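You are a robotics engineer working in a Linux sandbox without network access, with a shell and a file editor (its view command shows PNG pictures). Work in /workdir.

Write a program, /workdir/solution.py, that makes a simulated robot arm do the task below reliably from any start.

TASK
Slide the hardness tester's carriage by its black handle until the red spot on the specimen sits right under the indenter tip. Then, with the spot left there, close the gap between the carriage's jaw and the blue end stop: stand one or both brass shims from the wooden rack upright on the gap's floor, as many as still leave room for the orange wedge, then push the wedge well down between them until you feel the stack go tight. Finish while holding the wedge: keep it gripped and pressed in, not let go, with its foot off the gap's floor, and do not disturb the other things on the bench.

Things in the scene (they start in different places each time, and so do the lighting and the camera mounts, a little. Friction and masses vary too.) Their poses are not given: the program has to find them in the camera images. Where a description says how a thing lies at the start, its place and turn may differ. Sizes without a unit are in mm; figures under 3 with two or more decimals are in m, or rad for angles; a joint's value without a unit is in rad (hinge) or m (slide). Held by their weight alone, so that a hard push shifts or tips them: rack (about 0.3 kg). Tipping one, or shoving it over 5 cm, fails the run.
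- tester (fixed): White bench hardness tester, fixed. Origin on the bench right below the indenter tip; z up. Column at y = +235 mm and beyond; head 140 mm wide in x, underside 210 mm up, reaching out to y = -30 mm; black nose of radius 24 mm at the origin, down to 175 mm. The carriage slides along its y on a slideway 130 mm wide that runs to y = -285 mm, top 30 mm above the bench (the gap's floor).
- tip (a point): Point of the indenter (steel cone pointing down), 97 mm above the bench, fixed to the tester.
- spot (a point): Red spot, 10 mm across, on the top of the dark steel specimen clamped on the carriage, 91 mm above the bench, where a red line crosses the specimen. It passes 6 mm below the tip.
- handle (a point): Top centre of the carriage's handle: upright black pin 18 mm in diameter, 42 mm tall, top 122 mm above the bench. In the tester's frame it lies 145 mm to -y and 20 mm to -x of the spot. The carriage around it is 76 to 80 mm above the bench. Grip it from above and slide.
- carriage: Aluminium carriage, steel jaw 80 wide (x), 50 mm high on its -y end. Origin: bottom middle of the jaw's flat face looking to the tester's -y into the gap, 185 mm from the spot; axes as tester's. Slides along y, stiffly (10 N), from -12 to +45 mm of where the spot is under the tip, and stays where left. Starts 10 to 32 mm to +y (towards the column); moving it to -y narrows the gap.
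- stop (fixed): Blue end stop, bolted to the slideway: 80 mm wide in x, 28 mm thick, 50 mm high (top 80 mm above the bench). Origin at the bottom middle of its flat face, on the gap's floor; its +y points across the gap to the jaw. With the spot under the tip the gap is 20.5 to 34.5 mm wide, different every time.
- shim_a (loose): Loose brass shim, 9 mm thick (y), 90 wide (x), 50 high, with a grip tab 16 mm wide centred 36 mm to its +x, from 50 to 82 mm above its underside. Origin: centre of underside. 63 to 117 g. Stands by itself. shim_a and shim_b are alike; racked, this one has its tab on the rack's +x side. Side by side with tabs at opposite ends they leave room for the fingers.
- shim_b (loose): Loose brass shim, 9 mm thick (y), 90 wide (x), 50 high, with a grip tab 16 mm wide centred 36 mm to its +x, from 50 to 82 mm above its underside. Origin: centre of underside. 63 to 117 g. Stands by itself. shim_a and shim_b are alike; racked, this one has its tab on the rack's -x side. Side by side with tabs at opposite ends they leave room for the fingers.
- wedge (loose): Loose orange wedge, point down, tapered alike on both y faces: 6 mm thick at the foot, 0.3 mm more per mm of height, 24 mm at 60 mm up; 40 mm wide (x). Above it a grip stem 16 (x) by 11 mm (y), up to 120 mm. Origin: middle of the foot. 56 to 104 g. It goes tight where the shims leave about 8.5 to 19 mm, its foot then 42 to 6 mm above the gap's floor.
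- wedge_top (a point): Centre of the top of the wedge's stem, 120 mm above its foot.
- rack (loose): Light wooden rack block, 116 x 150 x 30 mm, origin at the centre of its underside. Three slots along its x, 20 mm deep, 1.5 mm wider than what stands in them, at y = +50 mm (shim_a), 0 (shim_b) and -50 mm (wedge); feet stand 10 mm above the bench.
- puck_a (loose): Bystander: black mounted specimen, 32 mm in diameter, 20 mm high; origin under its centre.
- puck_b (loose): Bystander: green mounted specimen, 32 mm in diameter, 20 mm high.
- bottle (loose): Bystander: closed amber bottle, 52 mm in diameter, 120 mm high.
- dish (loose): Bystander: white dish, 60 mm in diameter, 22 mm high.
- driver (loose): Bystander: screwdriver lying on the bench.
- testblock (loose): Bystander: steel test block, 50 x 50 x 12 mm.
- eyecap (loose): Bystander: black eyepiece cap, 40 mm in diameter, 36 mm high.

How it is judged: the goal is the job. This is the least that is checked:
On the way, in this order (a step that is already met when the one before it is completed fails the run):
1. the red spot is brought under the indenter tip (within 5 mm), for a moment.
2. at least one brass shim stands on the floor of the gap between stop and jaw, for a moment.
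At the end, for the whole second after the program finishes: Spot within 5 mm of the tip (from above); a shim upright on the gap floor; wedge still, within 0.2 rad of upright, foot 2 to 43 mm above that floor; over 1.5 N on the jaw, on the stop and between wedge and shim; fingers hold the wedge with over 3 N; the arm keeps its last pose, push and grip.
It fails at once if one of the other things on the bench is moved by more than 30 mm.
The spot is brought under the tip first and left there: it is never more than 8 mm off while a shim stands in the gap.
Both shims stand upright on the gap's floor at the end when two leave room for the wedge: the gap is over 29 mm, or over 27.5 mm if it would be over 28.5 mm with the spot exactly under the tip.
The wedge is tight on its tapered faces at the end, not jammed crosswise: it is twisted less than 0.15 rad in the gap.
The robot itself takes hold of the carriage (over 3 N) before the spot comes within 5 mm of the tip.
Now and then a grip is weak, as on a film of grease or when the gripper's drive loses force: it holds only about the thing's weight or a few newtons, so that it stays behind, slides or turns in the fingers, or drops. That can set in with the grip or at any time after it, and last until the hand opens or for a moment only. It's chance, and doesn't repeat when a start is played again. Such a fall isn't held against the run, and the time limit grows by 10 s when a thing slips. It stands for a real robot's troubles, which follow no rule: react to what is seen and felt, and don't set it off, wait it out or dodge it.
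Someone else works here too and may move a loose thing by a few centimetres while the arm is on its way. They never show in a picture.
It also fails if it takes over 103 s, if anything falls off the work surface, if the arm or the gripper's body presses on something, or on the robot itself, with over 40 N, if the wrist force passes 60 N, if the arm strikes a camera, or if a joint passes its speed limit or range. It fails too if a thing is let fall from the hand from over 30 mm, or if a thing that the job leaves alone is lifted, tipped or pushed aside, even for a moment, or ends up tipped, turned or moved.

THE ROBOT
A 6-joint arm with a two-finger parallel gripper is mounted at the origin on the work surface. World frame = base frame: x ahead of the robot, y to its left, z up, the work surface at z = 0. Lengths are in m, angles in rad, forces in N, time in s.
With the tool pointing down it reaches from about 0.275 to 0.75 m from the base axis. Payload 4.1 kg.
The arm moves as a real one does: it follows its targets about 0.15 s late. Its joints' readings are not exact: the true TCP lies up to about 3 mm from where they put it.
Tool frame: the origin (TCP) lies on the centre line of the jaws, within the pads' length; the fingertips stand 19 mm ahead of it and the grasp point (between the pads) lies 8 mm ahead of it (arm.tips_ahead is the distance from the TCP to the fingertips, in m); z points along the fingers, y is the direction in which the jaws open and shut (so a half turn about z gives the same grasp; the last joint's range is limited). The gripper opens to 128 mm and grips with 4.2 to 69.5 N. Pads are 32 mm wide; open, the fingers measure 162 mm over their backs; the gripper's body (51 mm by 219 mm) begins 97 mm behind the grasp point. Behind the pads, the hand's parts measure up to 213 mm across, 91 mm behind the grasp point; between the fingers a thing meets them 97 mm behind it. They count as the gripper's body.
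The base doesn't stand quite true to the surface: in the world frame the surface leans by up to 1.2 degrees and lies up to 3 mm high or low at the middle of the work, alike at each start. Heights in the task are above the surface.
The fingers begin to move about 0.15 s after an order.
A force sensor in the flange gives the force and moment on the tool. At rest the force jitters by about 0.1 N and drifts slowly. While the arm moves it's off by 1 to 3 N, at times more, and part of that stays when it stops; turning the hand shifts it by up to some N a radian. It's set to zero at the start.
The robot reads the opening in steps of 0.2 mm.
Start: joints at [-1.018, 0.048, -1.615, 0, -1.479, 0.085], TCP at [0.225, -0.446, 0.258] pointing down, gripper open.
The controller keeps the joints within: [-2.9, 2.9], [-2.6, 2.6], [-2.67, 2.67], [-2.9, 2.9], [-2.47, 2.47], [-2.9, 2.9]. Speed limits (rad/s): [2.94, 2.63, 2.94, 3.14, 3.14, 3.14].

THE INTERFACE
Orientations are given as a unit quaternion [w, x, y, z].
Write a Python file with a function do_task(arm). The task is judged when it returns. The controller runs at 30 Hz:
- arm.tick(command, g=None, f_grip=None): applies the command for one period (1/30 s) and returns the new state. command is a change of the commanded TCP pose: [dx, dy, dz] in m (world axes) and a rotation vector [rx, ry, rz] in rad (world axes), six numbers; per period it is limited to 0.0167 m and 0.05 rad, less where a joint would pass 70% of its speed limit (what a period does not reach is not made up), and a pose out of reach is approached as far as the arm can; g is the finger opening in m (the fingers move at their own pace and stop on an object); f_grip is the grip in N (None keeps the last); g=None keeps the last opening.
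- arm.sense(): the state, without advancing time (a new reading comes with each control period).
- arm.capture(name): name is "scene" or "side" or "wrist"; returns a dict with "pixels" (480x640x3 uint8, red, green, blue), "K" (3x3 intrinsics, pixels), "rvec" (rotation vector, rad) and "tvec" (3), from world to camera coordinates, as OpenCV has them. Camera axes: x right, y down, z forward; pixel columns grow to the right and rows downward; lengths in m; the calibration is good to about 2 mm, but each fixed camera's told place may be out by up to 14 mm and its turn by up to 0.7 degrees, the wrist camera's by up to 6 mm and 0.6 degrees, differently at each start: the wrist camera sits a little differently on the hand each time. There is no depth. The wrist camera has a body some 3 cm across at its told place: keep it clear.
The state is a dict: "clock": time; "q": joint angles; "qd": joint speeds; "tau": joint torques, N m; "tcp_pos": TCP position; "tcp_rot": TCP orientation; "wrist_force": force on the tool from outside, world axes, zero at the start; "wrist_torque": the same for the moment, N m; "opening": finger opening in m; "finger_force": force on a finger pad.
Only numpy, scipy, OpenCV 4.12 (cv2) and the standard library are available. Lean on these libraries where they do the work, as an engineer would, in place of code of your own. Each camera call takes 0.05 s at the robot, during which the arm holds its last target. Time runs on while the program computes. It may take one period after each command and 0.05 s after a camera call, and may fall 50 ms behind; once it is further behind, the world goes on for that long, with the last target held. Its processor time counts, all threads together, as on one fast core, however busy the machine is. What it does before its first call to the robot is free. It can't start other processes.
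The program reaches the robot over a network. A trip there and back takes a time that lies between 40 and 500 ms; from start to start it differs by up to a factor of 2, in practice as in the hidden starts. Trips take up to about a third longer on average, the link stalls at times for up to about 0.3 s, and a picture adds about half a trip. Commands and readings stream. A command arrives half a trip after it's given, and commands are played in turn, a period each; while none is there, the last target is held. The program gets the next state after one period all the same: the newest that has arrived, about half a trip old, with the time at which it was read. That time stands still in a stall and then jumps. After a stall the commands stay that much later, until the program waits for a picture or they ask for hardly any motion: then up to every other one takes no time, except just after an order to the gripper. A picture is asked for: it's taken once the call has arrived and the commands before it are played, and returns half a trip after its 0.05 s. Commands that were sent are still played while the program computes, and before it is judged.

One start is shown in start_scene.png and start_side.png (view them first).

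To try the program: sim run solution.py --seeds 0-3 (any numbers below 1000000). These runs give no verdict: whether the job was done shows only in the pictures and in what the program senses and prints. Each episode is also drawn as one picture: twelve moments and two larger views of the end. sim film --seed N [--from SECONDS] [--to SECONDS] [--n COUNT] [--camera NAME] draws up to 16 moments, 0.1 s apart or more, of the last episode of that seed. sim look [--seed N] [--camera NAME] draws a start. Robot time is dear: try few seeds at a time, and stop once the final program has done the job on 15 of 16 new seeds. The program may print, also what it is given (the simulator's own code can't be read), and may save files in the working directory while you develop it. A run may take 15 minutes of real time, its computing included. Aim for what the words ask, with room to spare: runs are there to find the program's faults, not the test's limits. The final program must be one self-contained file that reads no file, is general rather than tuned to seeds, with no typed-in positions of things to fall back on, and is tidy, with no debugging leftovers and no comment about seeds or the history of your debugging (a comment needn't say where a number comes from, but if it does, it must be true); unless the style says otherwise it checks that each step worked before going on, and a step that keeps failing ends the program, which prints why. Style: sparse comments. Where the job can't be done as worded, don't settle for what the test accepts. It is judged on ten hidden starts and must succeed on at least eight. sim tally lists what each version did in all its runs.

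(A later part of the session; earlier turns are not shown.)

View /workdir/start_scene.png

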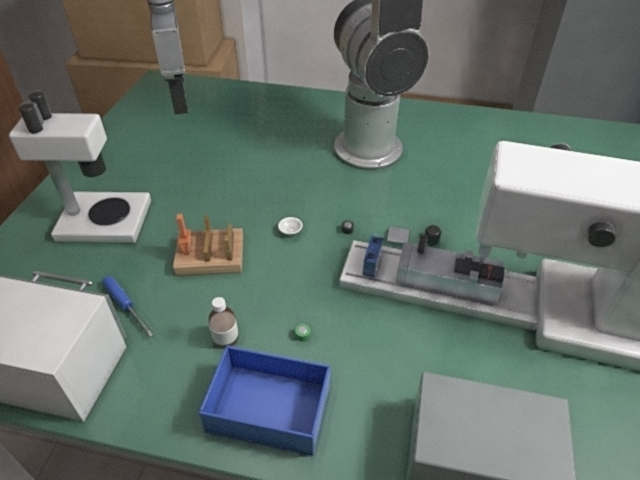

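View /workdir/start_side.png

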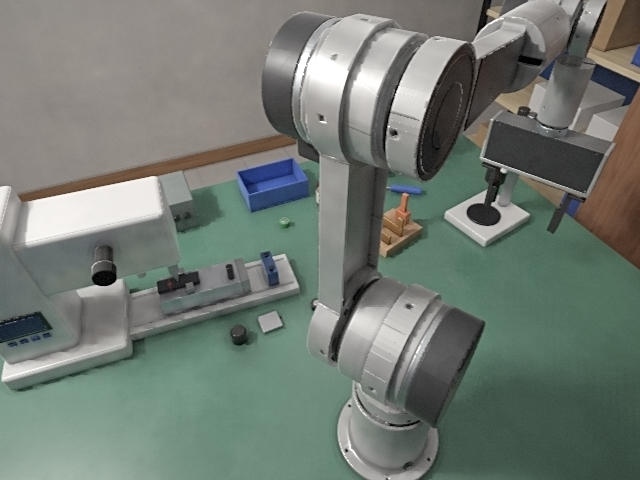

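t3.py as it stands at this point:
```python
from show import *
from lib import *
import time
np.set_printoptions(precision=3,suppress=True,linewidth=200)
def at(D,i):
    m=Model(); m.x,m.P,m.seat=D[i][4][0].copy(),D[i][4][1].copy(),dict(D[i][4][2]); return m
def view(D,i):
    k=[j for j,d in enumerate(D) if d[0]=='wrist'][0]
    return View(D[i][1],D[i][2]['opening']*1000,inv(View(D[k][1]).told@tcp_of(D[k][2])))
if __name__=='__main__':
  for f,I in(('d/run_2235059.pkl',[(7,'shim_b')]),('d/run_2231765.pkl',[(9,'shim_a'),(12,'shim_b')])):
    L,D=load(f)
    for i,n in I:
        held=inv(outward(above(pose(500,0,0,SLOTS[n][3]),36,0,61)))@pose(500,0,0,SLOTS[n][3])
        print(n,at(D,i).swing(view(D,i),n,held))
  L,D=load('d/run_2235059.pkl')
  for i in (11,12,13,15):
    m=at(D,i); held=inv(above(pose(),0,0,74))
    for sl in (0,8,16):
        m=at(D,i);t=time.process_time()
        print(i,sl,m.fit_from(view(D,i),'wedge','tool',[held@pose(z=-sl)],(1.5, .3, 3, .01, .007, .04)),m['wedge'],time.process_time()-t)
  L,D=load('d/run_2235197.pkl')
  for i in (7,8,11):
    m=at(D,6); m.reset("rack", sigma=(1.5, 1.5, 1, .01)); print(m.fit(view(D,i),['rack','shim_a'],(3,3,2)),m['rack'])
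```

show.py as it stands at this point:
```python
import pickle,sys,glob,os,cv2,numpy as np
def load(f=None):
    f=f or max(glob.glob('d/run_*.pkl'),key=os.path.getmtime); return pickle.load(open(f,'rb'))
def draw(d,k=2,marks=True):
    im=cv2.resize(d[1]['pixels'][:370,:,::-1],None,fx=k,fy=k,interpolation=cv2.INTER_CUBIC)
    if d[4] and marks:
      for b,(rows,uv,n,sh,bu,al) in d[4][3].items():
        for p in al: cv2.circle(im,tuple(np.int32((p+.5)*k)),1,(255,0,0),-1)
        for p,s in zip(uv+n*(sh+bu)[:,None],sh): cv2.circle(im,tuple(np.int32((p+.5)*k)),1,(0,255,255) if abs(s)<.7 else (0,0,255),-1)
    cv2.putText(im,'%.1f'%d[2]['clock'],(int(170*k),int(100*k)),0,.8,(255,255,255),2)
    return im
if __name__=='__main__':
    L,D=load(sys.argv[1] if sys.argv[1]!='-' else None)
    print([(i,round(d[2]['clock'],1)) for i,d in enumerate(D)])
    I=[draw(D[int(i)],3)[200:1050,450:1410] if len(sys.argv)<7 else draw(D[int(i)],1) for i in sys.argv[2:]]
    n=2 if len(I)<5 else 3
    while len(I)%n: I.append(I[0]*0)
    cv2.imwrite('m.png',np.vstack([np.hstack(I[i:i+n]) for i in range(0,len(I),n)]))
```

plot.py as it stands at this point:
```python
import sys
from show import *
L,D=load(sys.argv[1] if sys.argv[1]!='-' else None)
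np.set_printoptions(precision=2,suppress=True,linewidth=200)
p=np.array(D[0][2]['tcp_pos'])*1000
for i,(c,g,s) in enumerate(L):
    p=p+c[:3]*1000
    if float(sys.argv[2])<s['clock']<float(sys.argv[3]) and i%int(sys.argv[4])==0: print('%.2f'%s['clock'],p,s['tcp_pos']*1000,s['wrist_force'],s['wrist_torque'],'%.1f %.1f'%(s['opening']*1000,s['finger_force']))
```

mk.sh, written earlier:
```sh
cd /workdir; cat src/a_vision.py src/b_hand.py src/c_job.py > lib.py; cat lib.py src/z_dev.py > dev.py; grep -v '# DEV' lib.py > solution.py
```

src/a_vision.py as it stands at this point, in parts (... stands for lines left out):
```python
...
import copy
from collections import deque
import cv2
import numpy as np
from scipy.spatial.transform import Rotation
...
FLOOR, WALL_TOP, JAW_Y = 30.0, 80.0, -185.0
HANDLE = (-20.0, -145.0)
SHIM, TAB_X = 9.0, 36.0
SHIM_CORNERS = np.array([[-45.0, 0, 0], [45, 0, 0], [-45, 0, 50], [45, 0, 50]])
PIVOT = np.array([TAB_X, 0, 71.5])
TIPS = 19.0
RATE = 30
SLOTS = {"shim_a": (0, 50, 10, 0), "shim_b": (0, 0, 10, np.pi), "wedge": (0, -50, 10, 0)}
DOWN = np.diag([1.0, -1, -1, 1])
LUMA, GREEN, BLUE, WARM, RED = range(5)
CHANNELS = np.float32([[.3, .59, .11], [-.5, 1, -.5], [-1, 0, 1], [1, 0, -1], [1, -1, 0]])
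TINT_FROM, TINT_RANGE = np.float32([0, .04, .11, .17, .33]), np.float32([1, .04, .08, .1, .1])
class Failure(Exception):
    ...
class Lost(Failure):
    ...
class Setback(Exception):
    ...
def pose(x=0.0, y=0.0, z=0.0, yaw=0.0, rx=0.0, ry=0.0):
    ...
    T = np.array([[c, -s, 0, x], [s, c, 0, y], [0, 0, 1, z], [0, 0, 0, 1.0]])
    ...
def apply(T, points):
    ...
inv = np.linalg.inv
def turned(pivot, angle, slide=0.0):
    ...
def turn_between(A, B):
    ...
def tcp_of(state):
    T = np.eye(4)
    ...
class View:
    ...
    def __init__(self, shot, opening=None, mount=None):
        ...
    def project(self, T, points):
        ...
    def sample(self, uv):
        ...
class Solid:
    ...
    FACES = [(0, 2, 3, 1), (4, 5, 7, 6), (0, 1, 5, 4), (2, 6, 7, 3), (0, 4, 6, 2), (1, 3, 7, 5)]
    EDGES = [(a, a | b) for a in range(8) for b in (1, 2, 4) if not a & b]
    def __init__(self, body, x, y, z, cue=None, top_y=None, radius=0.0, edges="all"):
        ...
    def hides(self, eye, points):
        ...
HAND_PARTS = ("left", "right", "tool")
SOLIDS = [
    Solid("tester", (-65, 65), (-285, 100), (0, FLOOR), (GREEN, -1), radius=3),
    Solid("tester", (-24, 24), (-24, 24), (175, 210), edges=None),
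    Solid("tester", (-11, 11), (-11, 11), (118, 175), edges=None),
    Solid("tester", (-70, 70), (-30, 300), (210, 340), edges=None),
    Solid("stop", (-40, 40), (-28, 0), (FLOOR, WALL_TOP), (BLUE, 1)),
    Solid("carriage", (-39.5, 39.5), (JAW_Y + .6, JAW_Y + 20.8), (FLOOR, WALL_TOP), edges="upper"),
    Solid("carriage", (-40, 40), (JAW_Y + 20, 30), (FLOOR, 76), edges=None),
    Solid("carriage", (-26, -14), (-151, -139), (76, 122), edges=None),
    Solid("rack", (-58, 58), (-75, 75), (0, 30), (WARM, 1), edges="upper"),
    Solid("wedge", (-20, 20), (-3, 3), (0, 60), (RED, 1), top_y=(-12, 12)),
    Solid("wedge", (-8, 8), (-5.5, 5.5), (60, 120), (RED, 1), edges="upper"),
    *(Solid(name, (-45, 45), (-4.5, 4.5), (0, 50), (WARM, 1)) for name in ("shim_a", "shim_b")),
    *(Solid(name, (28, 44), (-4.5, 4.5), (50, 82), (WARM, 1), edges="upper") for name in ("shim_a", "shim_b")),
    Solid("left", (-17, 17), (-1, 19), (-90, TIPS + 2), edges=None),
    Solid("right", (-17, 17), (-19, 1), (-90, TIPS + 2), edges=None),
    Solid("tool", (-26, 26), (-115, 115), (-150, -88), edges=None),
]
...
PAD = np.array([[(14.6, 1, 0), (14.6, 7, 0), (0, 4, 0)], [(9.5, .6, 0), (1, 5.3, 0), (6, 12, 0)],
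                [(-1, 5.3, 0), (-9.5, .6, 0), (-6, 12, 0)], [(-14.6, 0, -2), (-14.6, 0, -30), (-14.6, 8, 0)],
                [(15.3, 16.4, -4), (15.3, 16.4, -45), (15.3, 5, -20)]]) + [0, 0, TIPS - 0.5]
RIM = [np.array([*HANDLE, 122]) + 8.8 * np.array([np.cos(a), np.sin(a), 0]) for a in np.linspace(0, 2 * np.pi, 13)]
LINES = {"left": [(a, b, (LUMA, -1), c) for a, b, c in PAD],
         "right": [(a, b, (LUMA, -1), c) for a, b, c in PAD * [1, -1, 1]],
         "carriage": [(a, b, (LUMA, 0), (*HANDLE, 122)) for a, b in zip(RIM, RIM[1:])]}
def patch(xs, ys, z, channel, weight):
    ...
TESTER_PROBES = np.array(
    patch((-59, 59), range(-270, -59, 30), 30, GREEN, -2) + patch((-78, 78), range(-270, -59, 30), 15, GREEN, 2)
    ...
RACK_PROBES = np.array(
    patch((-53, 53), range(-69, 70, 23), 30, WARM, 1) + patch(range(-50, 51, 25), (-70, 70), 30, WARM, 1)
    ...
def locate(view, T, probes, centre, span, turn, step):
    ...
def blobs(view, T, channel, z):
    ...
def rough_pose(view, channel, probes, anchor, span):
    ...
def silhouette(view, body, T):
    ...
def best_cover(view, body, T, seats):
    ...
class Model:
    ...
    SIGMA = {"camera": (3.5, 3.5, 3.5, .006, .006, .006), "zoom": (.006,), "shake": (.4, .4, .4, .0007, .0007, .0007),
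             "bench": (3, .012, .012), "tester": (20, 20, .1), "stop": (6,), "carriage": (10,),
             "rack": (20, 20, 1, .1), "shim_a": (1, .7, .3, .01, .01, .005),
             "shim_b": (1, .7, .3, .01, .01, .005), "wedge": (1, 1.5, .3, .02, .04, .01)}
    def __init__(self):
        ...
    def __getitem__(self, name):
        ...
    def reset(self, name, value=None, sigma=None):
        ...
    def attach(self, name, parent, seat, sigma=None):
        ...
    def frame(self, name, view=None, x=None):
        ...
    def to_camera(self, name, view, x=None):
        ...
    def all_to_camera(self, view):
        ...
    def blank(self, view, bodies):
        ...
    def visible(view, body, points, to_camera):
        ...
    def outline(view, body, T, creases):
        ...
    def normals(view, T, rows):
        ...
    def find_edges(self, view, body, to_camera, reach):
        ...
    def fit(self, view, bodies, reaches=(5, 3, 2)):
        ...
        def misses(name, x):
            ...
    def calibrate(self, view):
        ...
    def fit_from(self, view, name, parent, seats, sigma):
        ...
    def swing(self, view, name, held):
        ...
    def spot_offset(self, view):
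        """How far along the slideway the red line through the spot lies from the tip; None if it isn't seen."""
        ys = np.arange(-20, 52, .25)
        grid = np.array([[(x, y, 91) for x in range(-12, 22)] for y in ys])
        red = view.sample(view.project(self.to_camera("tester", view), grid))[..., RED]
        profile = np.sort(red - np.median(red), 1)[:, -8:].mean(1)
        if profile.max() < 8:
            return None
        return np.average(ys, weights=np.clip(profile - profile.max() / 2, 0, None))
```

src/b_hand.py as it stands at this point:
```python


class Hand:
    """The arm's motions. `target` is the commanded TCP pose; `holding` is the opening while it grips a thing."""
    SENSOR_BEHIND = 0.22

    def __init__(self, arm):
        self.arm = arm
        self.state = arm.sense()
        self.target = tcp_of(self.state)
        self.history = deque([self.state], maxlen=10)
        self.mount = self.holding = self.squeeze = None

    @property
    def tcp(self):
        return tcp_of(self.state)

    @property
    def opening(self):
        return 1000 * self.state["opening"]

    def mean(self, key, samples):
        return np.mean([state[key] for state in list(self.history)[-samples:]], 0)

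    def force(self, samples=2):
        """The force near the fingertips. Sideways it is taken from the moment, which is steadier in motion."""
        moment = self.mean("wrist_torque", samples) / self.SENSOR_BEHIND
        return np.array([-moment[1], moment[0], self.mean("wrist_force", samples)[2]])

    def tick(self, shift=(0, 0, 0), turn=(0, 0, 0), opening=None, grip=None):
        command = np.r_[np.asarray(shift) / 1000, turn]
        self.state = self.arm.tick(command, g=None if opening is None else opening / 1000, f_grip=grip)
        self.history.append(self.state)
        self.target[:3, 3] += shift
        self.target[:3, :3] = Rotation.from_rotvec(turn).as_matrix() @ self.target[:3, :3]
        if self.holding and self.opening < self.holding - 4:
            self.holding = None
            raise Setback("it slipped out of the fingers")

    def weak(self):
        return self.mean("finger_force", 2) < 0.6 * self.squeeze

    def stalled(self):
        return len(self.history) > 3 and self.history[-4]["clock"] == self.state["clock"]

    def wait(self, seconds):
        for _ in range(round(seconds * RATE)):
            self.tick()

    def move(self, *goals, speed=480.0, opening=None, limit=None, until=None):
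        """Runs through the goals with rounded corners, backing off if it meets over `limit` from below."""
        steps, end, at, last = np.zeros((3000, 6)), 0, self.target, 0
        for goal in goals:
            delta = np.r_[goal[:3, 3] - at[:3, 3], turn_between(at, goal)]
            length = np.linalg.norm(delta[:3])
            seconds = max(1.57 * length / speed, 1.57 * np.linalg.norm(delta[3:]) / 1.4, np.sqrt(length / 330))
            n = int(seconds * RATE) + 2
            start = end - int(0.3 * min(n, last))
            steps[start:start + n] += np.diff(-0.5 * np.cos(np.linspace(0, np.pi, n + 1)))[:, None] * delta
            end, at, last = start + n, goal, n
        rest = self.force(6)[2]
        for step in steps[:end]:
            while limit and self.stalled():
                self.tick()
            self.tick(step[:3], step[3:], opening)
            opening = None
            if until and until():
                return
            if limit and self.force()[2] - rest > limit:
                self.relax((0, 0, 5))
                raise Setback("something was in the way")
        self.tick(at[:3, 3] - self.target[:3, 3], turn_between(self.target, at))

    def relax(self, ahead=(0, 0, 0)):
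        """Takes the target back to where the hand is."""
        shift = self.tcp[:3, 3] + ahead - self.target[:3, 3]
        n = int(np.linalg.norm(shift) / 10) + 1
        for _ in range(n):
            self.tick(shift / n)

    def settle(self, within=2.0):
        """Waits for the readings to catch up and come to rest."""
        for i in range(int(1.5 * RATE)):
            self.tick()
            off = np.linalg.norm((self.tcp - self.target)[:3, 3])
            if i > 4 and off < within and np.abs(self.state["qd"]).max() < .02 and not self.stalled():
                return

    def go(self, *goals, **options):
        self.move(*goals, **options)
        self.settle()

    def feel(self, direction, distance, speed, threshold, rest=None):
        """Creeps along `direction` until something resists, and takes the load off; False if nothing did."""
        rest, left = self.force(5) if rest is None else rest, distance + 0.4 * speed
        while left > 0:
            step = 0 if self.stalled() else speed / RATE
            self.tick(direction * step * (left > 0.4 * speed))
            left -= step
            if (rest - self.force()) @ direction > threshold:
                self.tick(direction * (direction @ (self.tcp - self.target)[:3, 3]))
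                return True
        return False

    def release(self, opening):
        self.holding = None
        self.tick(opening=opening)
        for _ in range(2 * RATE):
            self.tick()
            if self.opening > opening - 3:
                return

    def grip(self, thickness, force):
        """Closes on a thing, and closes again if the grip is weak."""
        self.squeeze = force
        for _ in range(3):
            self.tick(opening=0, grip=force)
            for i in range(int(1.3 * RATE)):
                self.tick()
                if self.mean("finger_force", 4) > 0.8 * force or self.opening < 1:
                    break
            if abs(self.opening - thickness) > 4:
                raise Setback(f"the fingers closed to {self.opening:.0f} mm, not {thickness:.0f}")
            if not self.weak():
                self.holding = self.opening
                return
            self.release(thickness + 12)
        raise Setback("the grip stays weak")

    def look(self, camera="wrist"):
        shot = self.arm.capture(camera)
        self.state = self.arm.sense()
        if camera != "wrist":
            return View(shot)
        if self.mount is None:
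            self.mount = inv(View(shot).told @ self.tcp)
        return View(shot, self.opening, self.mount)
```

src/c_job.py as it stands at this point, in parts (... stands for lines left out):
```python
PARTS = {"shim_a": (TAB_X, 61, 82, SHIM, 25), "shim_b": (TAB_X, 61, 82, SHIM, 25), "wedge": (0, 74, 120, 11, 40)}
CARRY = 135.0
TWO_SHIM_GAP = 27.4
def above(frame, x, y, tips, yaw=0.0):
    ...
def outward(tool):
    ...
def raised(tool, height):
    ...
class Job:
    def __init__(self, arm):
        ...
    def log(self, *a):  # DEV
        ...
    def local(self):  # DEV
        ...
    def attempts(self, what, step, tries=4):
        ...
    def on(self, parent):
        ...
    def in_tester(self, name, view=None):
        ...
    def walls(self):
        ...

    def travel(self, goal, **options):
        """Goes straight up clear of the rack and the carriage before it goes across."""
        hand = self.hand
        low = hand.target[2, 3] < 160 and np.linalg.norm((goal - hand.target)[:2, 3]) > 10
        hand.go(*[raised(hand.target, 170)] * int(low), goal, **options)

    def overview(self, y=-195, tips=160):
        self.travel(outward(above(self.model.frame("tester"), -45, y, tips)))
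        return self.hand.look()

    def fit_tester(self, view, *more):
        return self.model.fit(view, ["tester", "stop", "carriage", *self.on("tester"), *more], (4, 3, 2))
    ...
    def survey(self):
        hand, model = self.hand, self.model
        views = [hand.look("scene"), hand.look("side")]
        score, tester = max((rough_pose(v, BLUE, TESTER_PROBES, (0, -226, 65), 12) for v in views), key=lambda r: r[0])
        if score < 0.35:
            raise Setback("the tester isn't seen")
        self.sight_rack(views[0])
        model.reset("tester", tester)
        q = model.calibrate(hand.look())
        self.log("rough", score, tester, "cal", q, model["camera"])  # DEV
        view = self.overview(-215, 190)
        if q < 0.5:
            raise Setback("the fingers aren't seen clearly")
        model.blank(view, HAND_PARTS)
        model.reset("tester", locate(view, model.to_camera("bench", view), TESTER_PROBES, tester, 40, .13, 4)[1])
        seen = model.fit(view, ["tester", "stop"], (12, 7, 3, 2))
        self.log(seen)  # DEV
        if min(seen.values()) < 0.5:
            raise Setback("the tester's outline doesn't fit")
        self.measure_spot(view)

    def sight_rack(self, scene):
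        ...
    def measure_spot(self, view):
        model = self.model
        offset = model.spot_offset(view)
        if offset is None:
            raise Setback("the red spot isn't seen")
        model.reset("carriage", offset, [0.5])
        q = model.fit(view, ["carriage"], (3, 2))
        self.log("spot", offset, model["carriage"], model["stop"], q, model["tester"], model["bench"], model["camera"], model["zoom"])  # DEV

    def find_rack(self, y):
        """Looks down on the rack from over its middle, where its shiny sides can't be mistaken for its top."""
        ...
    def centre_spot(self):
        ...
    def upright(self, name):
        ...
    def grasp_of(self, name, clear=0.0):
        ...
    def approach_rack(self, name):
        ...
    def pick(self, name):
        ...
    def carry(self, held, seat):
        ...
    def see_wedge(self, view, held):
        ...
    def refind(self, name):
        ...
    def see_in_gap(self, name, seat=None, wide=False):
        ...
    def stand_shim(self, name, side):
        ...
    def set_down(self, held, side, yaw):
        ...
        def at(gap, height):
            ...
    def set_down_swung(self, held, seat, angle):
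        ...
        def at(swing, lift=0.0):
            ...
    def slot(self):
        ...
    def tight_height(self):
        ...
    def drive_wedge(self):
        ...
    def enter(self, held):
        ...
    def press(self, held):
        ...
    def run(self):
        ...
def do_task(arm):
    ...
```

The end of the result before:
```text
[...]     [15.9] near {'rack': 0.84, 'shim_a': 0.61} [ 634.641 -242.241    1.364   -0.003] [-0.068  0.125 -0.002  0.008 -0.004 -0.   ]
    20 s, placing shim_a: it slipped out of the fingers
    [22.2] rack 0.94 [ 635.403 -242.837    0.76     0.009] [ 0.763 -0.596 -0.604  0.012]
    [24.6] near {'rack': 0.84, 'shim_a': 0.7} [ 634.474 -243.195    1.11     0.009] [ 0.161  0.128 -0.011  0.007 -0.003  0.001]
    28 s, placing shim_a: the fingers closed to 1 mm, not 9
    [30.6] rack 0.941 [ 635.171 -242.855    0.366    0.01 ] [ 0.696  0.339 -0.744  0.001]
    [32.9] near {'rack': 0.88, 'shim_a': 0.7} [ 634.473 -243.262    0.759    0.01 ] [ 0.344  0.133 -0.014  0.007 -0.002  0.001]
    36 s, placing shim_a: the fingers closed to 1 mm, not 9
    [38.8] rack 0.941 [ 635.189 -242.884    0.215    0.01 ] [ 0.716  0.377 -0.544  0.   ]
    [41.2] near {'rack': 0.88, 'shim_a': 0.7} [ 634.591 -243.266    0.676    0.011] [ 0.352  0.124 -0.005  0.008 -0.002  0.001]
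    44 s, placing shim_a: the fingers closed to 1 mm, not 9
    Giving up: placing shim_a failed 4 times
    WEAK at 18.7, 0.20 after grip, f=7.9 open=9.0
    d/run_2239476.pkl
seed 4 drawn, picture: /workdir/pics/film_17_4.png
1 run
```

```bash
cd /workdir; cat > t5.py <<'E'
from t3 import *
R=[]
for f in sorted(glob.glob('d/run_223[6-9]*.pkl')):
    L,D=load(f); r=[]
    I=[i for i,d in enumerate(D) if d[4] and d[0]=='wrist' and 2<d[2]['clock']]
    if len(I)<6 or len(R)>=7: continue
    for i in (I[0],I[2],I[-1]):
        m=at(D,i); v=view(D,i); c=m['carriage'][0]
        g=np.array([[(x,y+c,91) for y in np.arange(-15,15,.125)] for x in np.arange(25,-17,-.125)])
        im=cv2.remap(D[i][1]['pixels'][...,::-1].copy(),np.float32(v.project(m.to_camera('tester',v),g)),None,cv2.INTER_CUBIC)
        im=np.uint8(255*(im/255)**.7); im[::4,120]=(0,255,0); im[200,::4]=(0,255,0); r.append(im)
    R.append(np.vstack(r))
cv2.imwrite('m.png',np.hstack(R))
E
python3 t5.py
```

View /workdir/m.png

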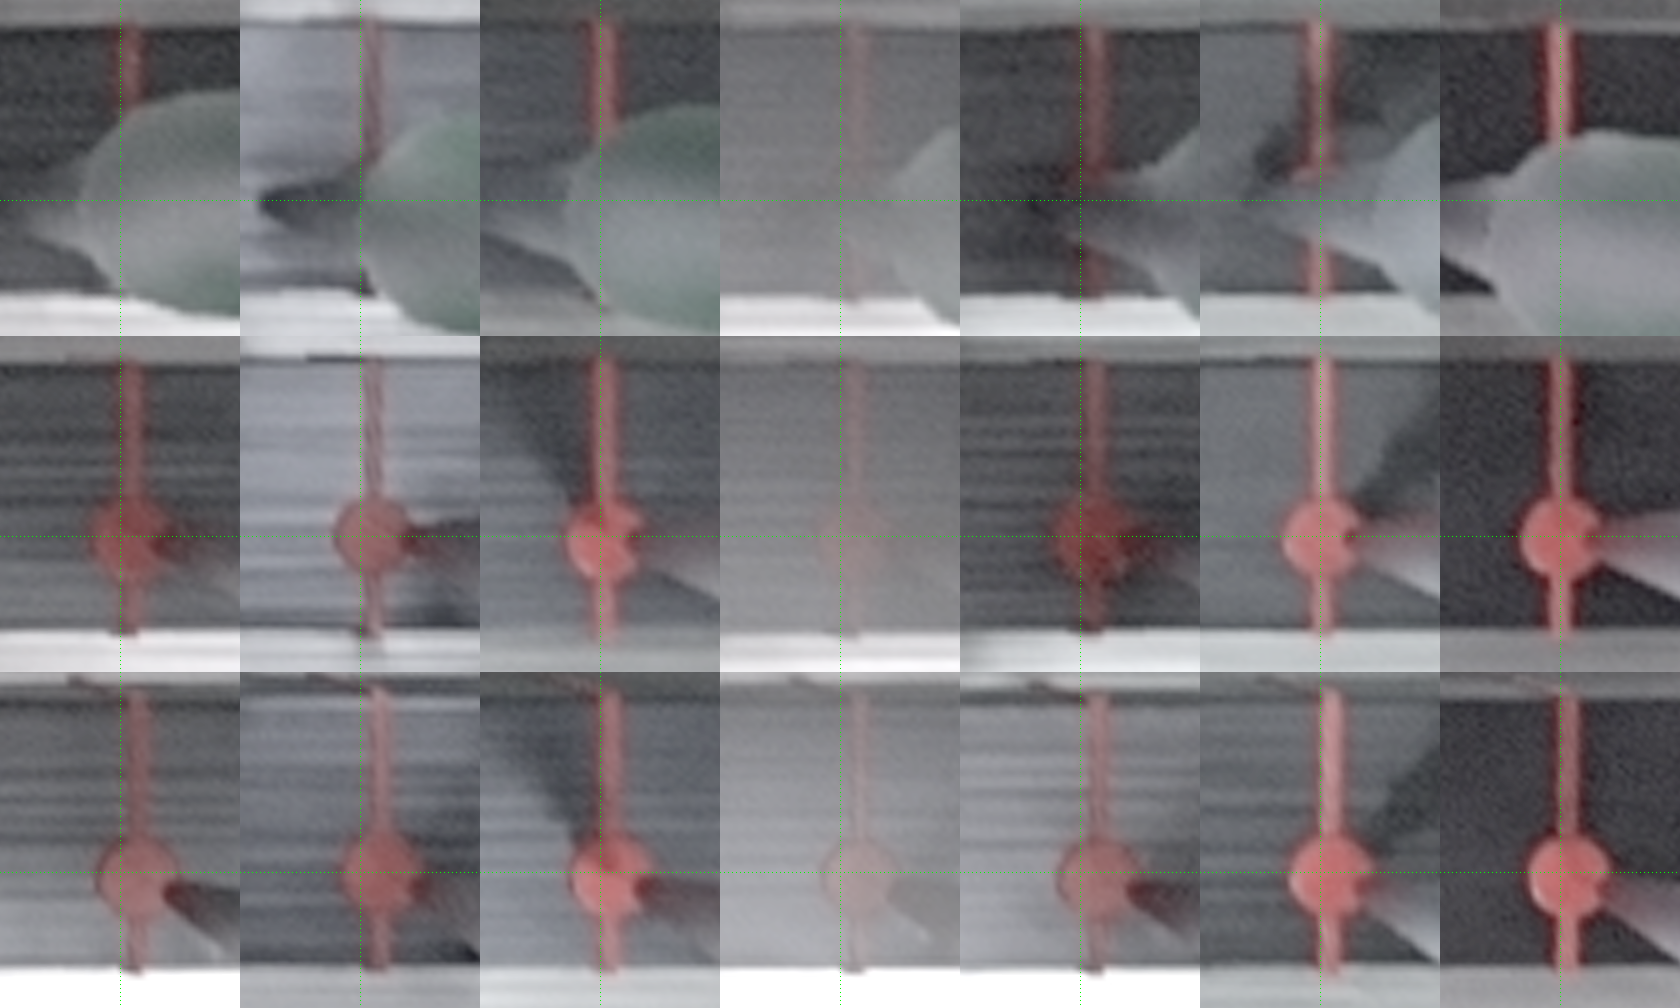

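```bash
cd /workdir; python3 - <<'E'
s=open('src/a_vision.py').read()
s=s.replace("np.sort(red - np.median(red), 1)","np.sort(red - np.median(red, 0), 1)").replace("        if profile.max() < 8:","        profile -= np.median(profile)\n        self.pm = profile.max()  # DEV\n        if profile.max() < 5:")
open('src/a_vision.py','w').write(s)
s=open('src/b_hand.py').read()
s=s.replace('''        self.move(*goals, **options)
        self.settle()
''','''        """A move in free space, made up for once if the controller cut it short."""
        for path in (goals, goals[-1:]):
            self.move(*path, **options)
            self.settle()
            if np.linalg.norm((self.tcp - self.target)[:3, 3]) < 4 and np.linalg.norm(turn_between(self.tcp, self.target)) < .015:
                return
            print("RESYNC", (self.tcp - self.target)[:3, 3], turn_between(self.tcp, self.target))  # DEV
            if np.linalg.norm(self.force(5) - self.free) > 12:
                self.relax()
                raise Setback("something was in the way")
            self.target = self.tcp
        raise Setback("a pose is out of reach")
''').replace("self.force(5) - self.free","self.force(5)")
open('src/b_hand.py','w').write(s)
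s=open('src/c_job.py').read()
s=s.replace('''        if offset is None:
            raise Setback("the red spot isn't seen")
        model.reset("carriage", offset, [0.5])
        q = model.fit(view, ["carriage"], (3, 2))''','''        if offset is None:
            view = self.overview(10, -175, 130)
            model.fit(view, ["tester", "stop"], (4, 3, 2))
            offset = model.spot_offset(view)
        if offset is None:
            raise Setback("the red spot isn't seen")
        model.reset("carriage", offset, [0.7])
        q = model.fit(view, ["carriage"], (3, 3, 2))''').replace('"spot", offset, model["carriage"]','"spot", model.pm, offset, model["carriage"]')
s=s.replace("def overview(self, y=-195","def overview(self, x=-45, y=-195").replace('"tester"), -45, y, tips','"tester"), x, y, tips').replace("overview(-215, 190)","overview(-40, -215, 190)")
open('src/c_job.py','w').write(s)
E
sh mk.sh; cat >> t5.py <<'E'
for f in sorted(glob.glob('d/run_223[6-9]*.pkl')):
    L,D=load(f); I=[i for i,d in enumerate(D) if d[4] and d[0]=='wrist' and 2<d[2]['clock']]
    m=at(D,I[0]); print(m.spot_offset(view(D,I[0])),m.pm,m['carriage'])
E
python3 t5.py; cat dev.py inj_swing.py > dev2.py; sim run dev2.py --seeds 8 | sed 's/np.float64//g' | cut -c1-210
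```

```text
22.751208136338747 25.5755 [21.744]
18.337806382535913 17.363434 [16.851]
22.167882267519506 37.72345 [21.702]
28.4531458807805 28.382751 [21.]
26.831249794688436 48.620728 [21.]
13.954068925695227 11.898285 [11.866]
13.5069135775574 23.350769 [11.834]
12.004415342889892 36.831543 [12.133]
24.690092555094072 50.08853 [24.851]
28.0295906470297 27.987976 [28.217]
seed 8: ran (79.63 s, 1.68 s of it while the program computed)
  peaks (forces smoothed over 0.04 s; joint_speed as a share of its limit): {'wrist_N': 19.22, 'joint_speed': 0.65}
  printed:
    [0.3] rack rough 0.426 [ 449.399 -326.066   -0.742]
    [0.7] rough 0.617 [490.667 234.136   0.058] cal 0.88 [-1.812  1.011 -1.79   0.006 -0.003  0.001]
    [3.2] {'tester': 0.92, 'stop': 1.0}
    [3.2] spot 38.883057 12.658 [12.509] [-213.756] {'carriage': 0.98} [492.835 247.454   0.073] [-0.74  -0.004  0.002] [-1.951  0.897 -1.534  0.006 -0.004  0.002] [0.]
    [5.7] {'tester': 0.98, 'stop': 0.69, 'carriage': 0.89} [12.777] [-213.726] [-1.74   1.411 -0.972  0.006 -0.001  0.001]
    [8.4] slid -0.228 17.019 49.999 [-1.825 10.122  2.182]
    [11.6] spot 79.12341 -0.056 [-0.233] [-213.778] {'carriage': 0.93} [492.121 246.989   0.073] [-1.476 -0.005  0.007] [-1.723  1.467 -0.919  0.006 -0.001  0.001] [0.005]
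    [11.6] gap [28.545]
    [13.3] rack 1.0 [ 429.699 -329.478    0.645   -0.705] [-19.7    -3.412   0.645   0.037]
    [15.0] near {'rack': 1.0, 'shim_a': 0.59} [ 429.851 -330.027    0.699   -0.705] [-0.414 -0.031  0.013  0.01  -0.003 -0.001]
    INJECT 0.55
    [22.3] swing 0.555 {'tester': 0.52, 'stop': 0.94, 'carriage': 0.95} 24.991
    [25.9] heel 2.396 [-0.233  0.163  4.137]
    [30.3] in gap shim_a 0.914 {'tester': 0.88, 'stop': 0.96, 'carriage': 0.95, 'shim_a': 0.78} [   4.    -193.882   30.   ] [-1.182 -2.406 -0.018 -0.011 -0.032 -0.001] ((-213.96339284736212), (-185.58327731829
    30 s, placing shim_a: it swung in the fingers
    [33.3] grip 8.784 24.985 [ 0.332 -0.428  0.627] [ 0.102  0.05  -0.716]
    [35.0] wall [  36.381 -190.245  114.079] -190.083 [ 0.513 -3.099 -1.548]
    [36.3] floor [  36.707 -190.625  110.478] [   0.536 -190.605   29.794] [-2.694 -0.266 10.271]
    [38.2] in gap shim_a 0.892 {'tester': 0.88, 'stop': 0.72, 'carriage': 1.0, 'shim_a': 0.92} [   0.    -190.083   30.   ] [ 0.097 -0.071 -0.006  0.003 -0.004 -0.   ] ((-214.0040428861925), (-185.6399021710980
    [38.2] slack [-0.131 -0.24 ]
    [40.1] rack 1.0 [ 429.537 -329.297    0.476   -0.705] [-0.283  0.669 -0.211  0.   ]
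    [41.3] near {'rack': 1.0, 'shim_b': 0.86} [ 429.73  -329.526    0.568   -0.704] [-0.098  0.237 -0.026 -0.001 -0.002 -0.   ]
    INJECT 0.35
    [48.1] swing 0.39 {'tester': 0.91, 'stop': 0.91, 'carriage': 0.97, 'shim_a': 0.9} 25.0
    [51.7] heel 4.012 [-1.878 -0.058  4.268]
    [55.0] in gap shim_b 0.802 {'tester': 0.86, 'stop': 1.0, 'carriage': 0.98, 'shim_a': 0.92, 'shim_b': 0.52} [   0.    -202.031   30.   ] [-0.796  3.547  0.017  0.022  0.014 -0.008] ((-214.0321922093697), (-1
    55 s, placing shim_b: it swung in the fingers
    [57.7] grip 10.248 23.807 [0.315 0.402 0.605] [-2.08  11.047  0.49 ]
    [59.4] wall [ -35.412 -209.726  114.253] -209.532 [ 0.008  1.901 -0.181]
    [60.8] floor [ -35.862 -209.832  110.001] [  -0.216 -209.762   29.389] [-4.713  7.732 14.076]
    [62.4] in gap shim_b 0.824 {'tester': 0.87, 'stop': 1.0, 'carriage': 0.93, 'shim_a': 0.96, 'shim_b': 0.92} [   0.    -209.532   30.   ] [-0.074  0.144 -0.027 -0.     0.006  0.   ] ((-214.02930308743933), (-
    [62.4] slack [0.127 0.146]
    [64.2] rack 1.0 [ 428.27  -328.367    0.463   -0.704] [-1.431  1.119 -0.195  0.001]
    [65.6] near {'rack': 0.99, 'wedge': 0.74} [ 428.387 -328.666    0.713   -0.704] [-0.23   0.143 -0.027 -0.001  0.004 -0.001]
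    [67.6] grip 10.797 39.969 [ 0.276 -0.58   0.698] [ 0.004 -0.328  0.617]
    [70.6] wedge in hand 0.778 {'tester': 0.84, 'stop': 0.9, 'carriage': 0.97, 'shim_a': 0.87, 'shim_b': 0.79} [ 0.1   -0.    -1.053] 39.966
    [71.8] wedge in hand 0.778 {'tester': 0.85, 'stop': 0.85, 'carriage': 0.97, 'shim_a': 0.81, 'shim_b': 0.94} [ 0.137 -0.01  -2.048] 39.968
    [72.4] slot ((-204.8626599468559), (-194.60461070406524)) [  -1.001 -199.391   83.793]
    [77.9] wedge in hand 0.892 {'tester': 0.98, 'stop': 0.95, 'carriage': 0.94, 'shim_a': 0.86, 'shim_b': 0.71} [ 0.051  0.015 -1.706] 39.965
    [78.2] END [-4.434 -0.219 19.011] tight 65.744 63.787 63.256 [   0.785 -199.971   63.338] [ 0.002 -0.008  0.001] spot 0.526 39.966
    Done: 2 shim(s), wedge pressed in with 19 N, its foot 33 mm above the floor
    WEAK at 26.0, 9.08 after grip, f=4.1 open=9.0
    WEAK at 51.8, 8.63 after grip, f=4.2 open=9.0
    d/run_2240765.pkl
seed 8 drawn, picture: /workdir/pics/film_18_8.png
1 run
```

```bash
cd /workdir; python3 show.py - 7 8 12 13;  python3 plot.py - 51.5 54 3; python3 plot.py - 57 58.4 2
```

View /workdir/m.png

```text
[(0, 0.1), (1, 0.3), (2, 0.7), (3, 3.2), (4, 5.7), (5, 11.6), (6, 13.3), (7, 15.0), (8, 22.3), (9, 30.3), (10, 38.2), (11, 40.1), (12, 41.3), (13, 48.1), (14, 55.0), (15, 62.4), (16, 64.2), (17, 65.6), (18, 70.6), (19, 71.8), (20, 77.9)]
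51.53 [505.3   42.87 136.23] [505.55  42.43 138.44] [ 4.45  0.72 -0.98] [ 0.01 -0.   -0.06] 8.8 25.0
51.63 [505.3   42.87 135.53] [505.43  42.41 137.84] [3.2  0.72 3.11] [-0.01  0.33 -0.06] 8.8 25.0
51.73 [505.32  42.89 137.84] [505.34  42.38 137.5 ] [0.72 1.   9.07] [-0.05  0.84 -0.06] 8.8 25.0
51.83 [505.32  42.89 137.84] [505.29  42.39 137.21] [1.27 0.66 5.25] [-0.03  0.74 -0.06] 9.0 4.2
51.93 [505.32  42.89 137.84] [505.21  42.36 137.27] [3.03 0.52 4.01] [-0.02  0.46 -0.05] 9.0 4.2
52.03 [503.22  42.72 136.44] [505.3   42.38 137.35] [4.43 1.17 0.13] [ 0.01  0.08 -0.06] 9.0 4.2
52.13 [500.13  42.48 134.47] [505.38  42.4  137.52] [ 5.07  0.87 -0.57] [ 0.01 -0.01 -0.06] 9.0 4.2
52.23 [497.09  42.24 132.39] [504.86  42.3  137.51] [ 4.94  0.48 -0.42] [ 0.03 -0.   -0.06] 9.0 4.2
52.34 [494.11  42.01 130.21] [501.77  41.88 135.69] [ 4.15  0.7  -0.11] [ 0.07  0.04 -0.03] 9.0 4.2
52.43 [491.18  41.78 127.94] [498.28  41.61 133.66] [ 4.71  1.53 -0.2 ] [ 0.07 -0.08 -0.05] 9.0 4.2
52.53 [488.33  41.55 125.57] [495.14  41.47 131.65] [5.1  0.75 0.65] [ 0.02 -0.08 -0.04] 9.0 4.2
52.63 [485.54  41.33 123.11] [492.43  41.33 129.6 ] [3.9  0.71 0.75] [-0.01  0.08 -0.08] 9.0 4.2
52.73 [482.82  41.11 120.56] [489.58  41.15 127.22] [3.14 0.86 1.75] [-0.04  0.26 -0.06] 9.0 4.2
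52.83 [480.18  40.89 117.92] [486.66  40.92 124.63] [3.67 1.54 2.18] [-0.05  0.35 -0.09] 9.0 4.2
52.94 [477.61  40.69 115.2 ] [483.7   40.7  121.82] [ 3.56 -0.53  1.14] [-0.07  0.33 -0.05] 9.0 4.2
53.02 [475.12  40.48 112.4 ] [481.54  40.54 119.67] [ 4.22 -0.02  2.21] [-0.06  0.3  -0.06] 9.0 4.2
53.13 [472.71  40.28 109.51] [478.82  40.33 116.8 ] [ 4.2  -0.07  1.21] [-0.08  0.3  -0.09] 9.0 4.2
53.23 [471.92  40.22 108.54] [476.62  40.17 114.15] [6.76 0.39 6.27] [-0.09 -0.18 -0.06] 9.0 4.2
53.34 [471.92  40.22 108.54] [474.83  40.06 111.65] [6.19 0.02 6.09] [-0.15 -0.24 -0.04] 9.0 4.2
53.44 [471.92  40.22 108.54] [473.03  39.86 109.97] [6.48 0.56 7.04] [-0.12 -0.19 -0.06] 9.0 4.2
53.53 [471.92  40.22 108.54] [472.78  39.86 109.64] [5.76 0.54 6.  ] [-0.12 -0.14 -0.06] 9.0 4.2
53.63 [471.92  40.22 108.54] [472.82  39.86 109.62] [5.81 0.51 5.54] [-0.14 -0.1  -0.05] 9.0 4.2
53.73 [471.92  40.22 108.54] [472.78  39.89 109.57] [ 5.1   1.06 -0.14] [-0.   -0.01 -0.07] 9.7 0.0
53.83 [471.92  40.22 108.54] [472.6   39.83 109.42] [ 4.6   0.66 -0.2 ] [ 0.01  0.   -0.05] 24.3 0.0
53.94 [471.92  40.22 111.58] [472.5   39.82 109.32] [ 4.44  0.54 -0.15] [ 0.01  0.   -0.06] 29.5 0.0
57.06 [473.77  33.4  108.18] [473.22  33.12 110.91] [ 4.81  0.14 -1.36] [-0.   -0.01 -0.04] 26.0 0.0
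57.13 [473.77  33.4  108.18] [472.76  33.04 108.42] [ 4.79  0.28 -0.11] [ 0.02  0.02 -0.04] 26.0 0.0
57.20 [473.77  33.4  108.18] [473.    33.06 107.9 ] [ 5.01  0.11 -0.04] [ 0.02 -0.01 -0.04] 26.0 0.0
57.27 [473.77  33.4  108.18] [473.3   33.1  107.97] [ 4.98  0.5  -0.59] [ 0.01 -0.03 -0.03] 26.0 0.0
57.33 [473.77  33.4  108.18] [473.48  33.12 108.13] [ 4.44  0.35 -0.49] [ 0.01 -0.02 -0.04] 26.0 0.0
57.39 [473.77  33.4  108.18] [473.65  33.1  108.33] [ 4.86  0.23 -0.73] [ 0.01 -0.02 -0.04] 26.0 0.0
57.47 [473.77  33.4  108.18] [473.81  33.07 108.56] [ 4.91  0.03 -0.45] [ 0.   -0.01 -0.04] 25.8 0.0
57.53 [473.77  33.4  108.18] [473.95  33.05 108.71] [ 4.94 -0.06 -0.59] [ 0.02  0.01 -0.05] 17.4 0.0
57.60 [473.77  33.4  108.18] [474.03  33.67 108.72] [3.73 8.53 2.47] [ 2.2   0.33 -0.01] 10.2 24.0
57.67 [473.77  33.4  108.18] [474.09  33.82 108.79] [2.86 9.71 0.54] [ 2.43  0.46 -0.04] 10.2 23.8
57.73 [473.77  33.4  108.46] [474.1   33.82 108.8 ] [2.83 9.66 0.51] [ 2.43  0.45 -0.02] 10.2 23.8
57.80 [473.78  33.41 110.14] [474.09  33.82 108.78] [2.78 9.67 0.49] [ 2.42  0.46 -0.04] 10.2 23.8
57.87 [473.74  33.62 111.21] [474.09  33.82 108.78] [3.04 9.5  0.24] [ 2.45  0.47 -0.05] 10.2 23.8
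57.93 [473.35  35.07 111.47] [474.11  33.83 108.81] [ 2.86 10.02 -1.69] [ 2.48  0.46 -0.03] 10.1 23.7
58.00 [472.81  37.11 111.84] [474.05  34.06 109.12] [ 4.54 11.56 -7.73] [ 2.74 -0.01 -0.04] 9.9 23.5
58.07 [472.43  38.56 112.1 ] [474.01  34.19 109.94] [ 4.84  9.89 -5.74] [ 2.6   0.   -0.04] 9.7 23.7
58.12 [472.37  38.76 112.14] [474.06  34.68 110.76] [ 4.99  9.81 -5.62] [ 2.42 -0.01 -0.05] 9.5 24.0
58.20 [472.37  38.76 112.14] [473.88  35.98 111.61] [ 4.97  4.12 -3.13] [ 0.83 -0.02 -0.06] 8.8 24.8
58.27 [472.37  38.76 112.14] [473.65  36.58 112.52] [ 4.73  0.2  -2.  ] [-0.03  0.01 -0.06] 8.8 24.9
58.33 [472.37  38.76 112.14] [473.57  37.25 112.91] [ 4.32 -0.06 -1.72] [ 0.02  0.02 -0.05] 8.8 24.9
```

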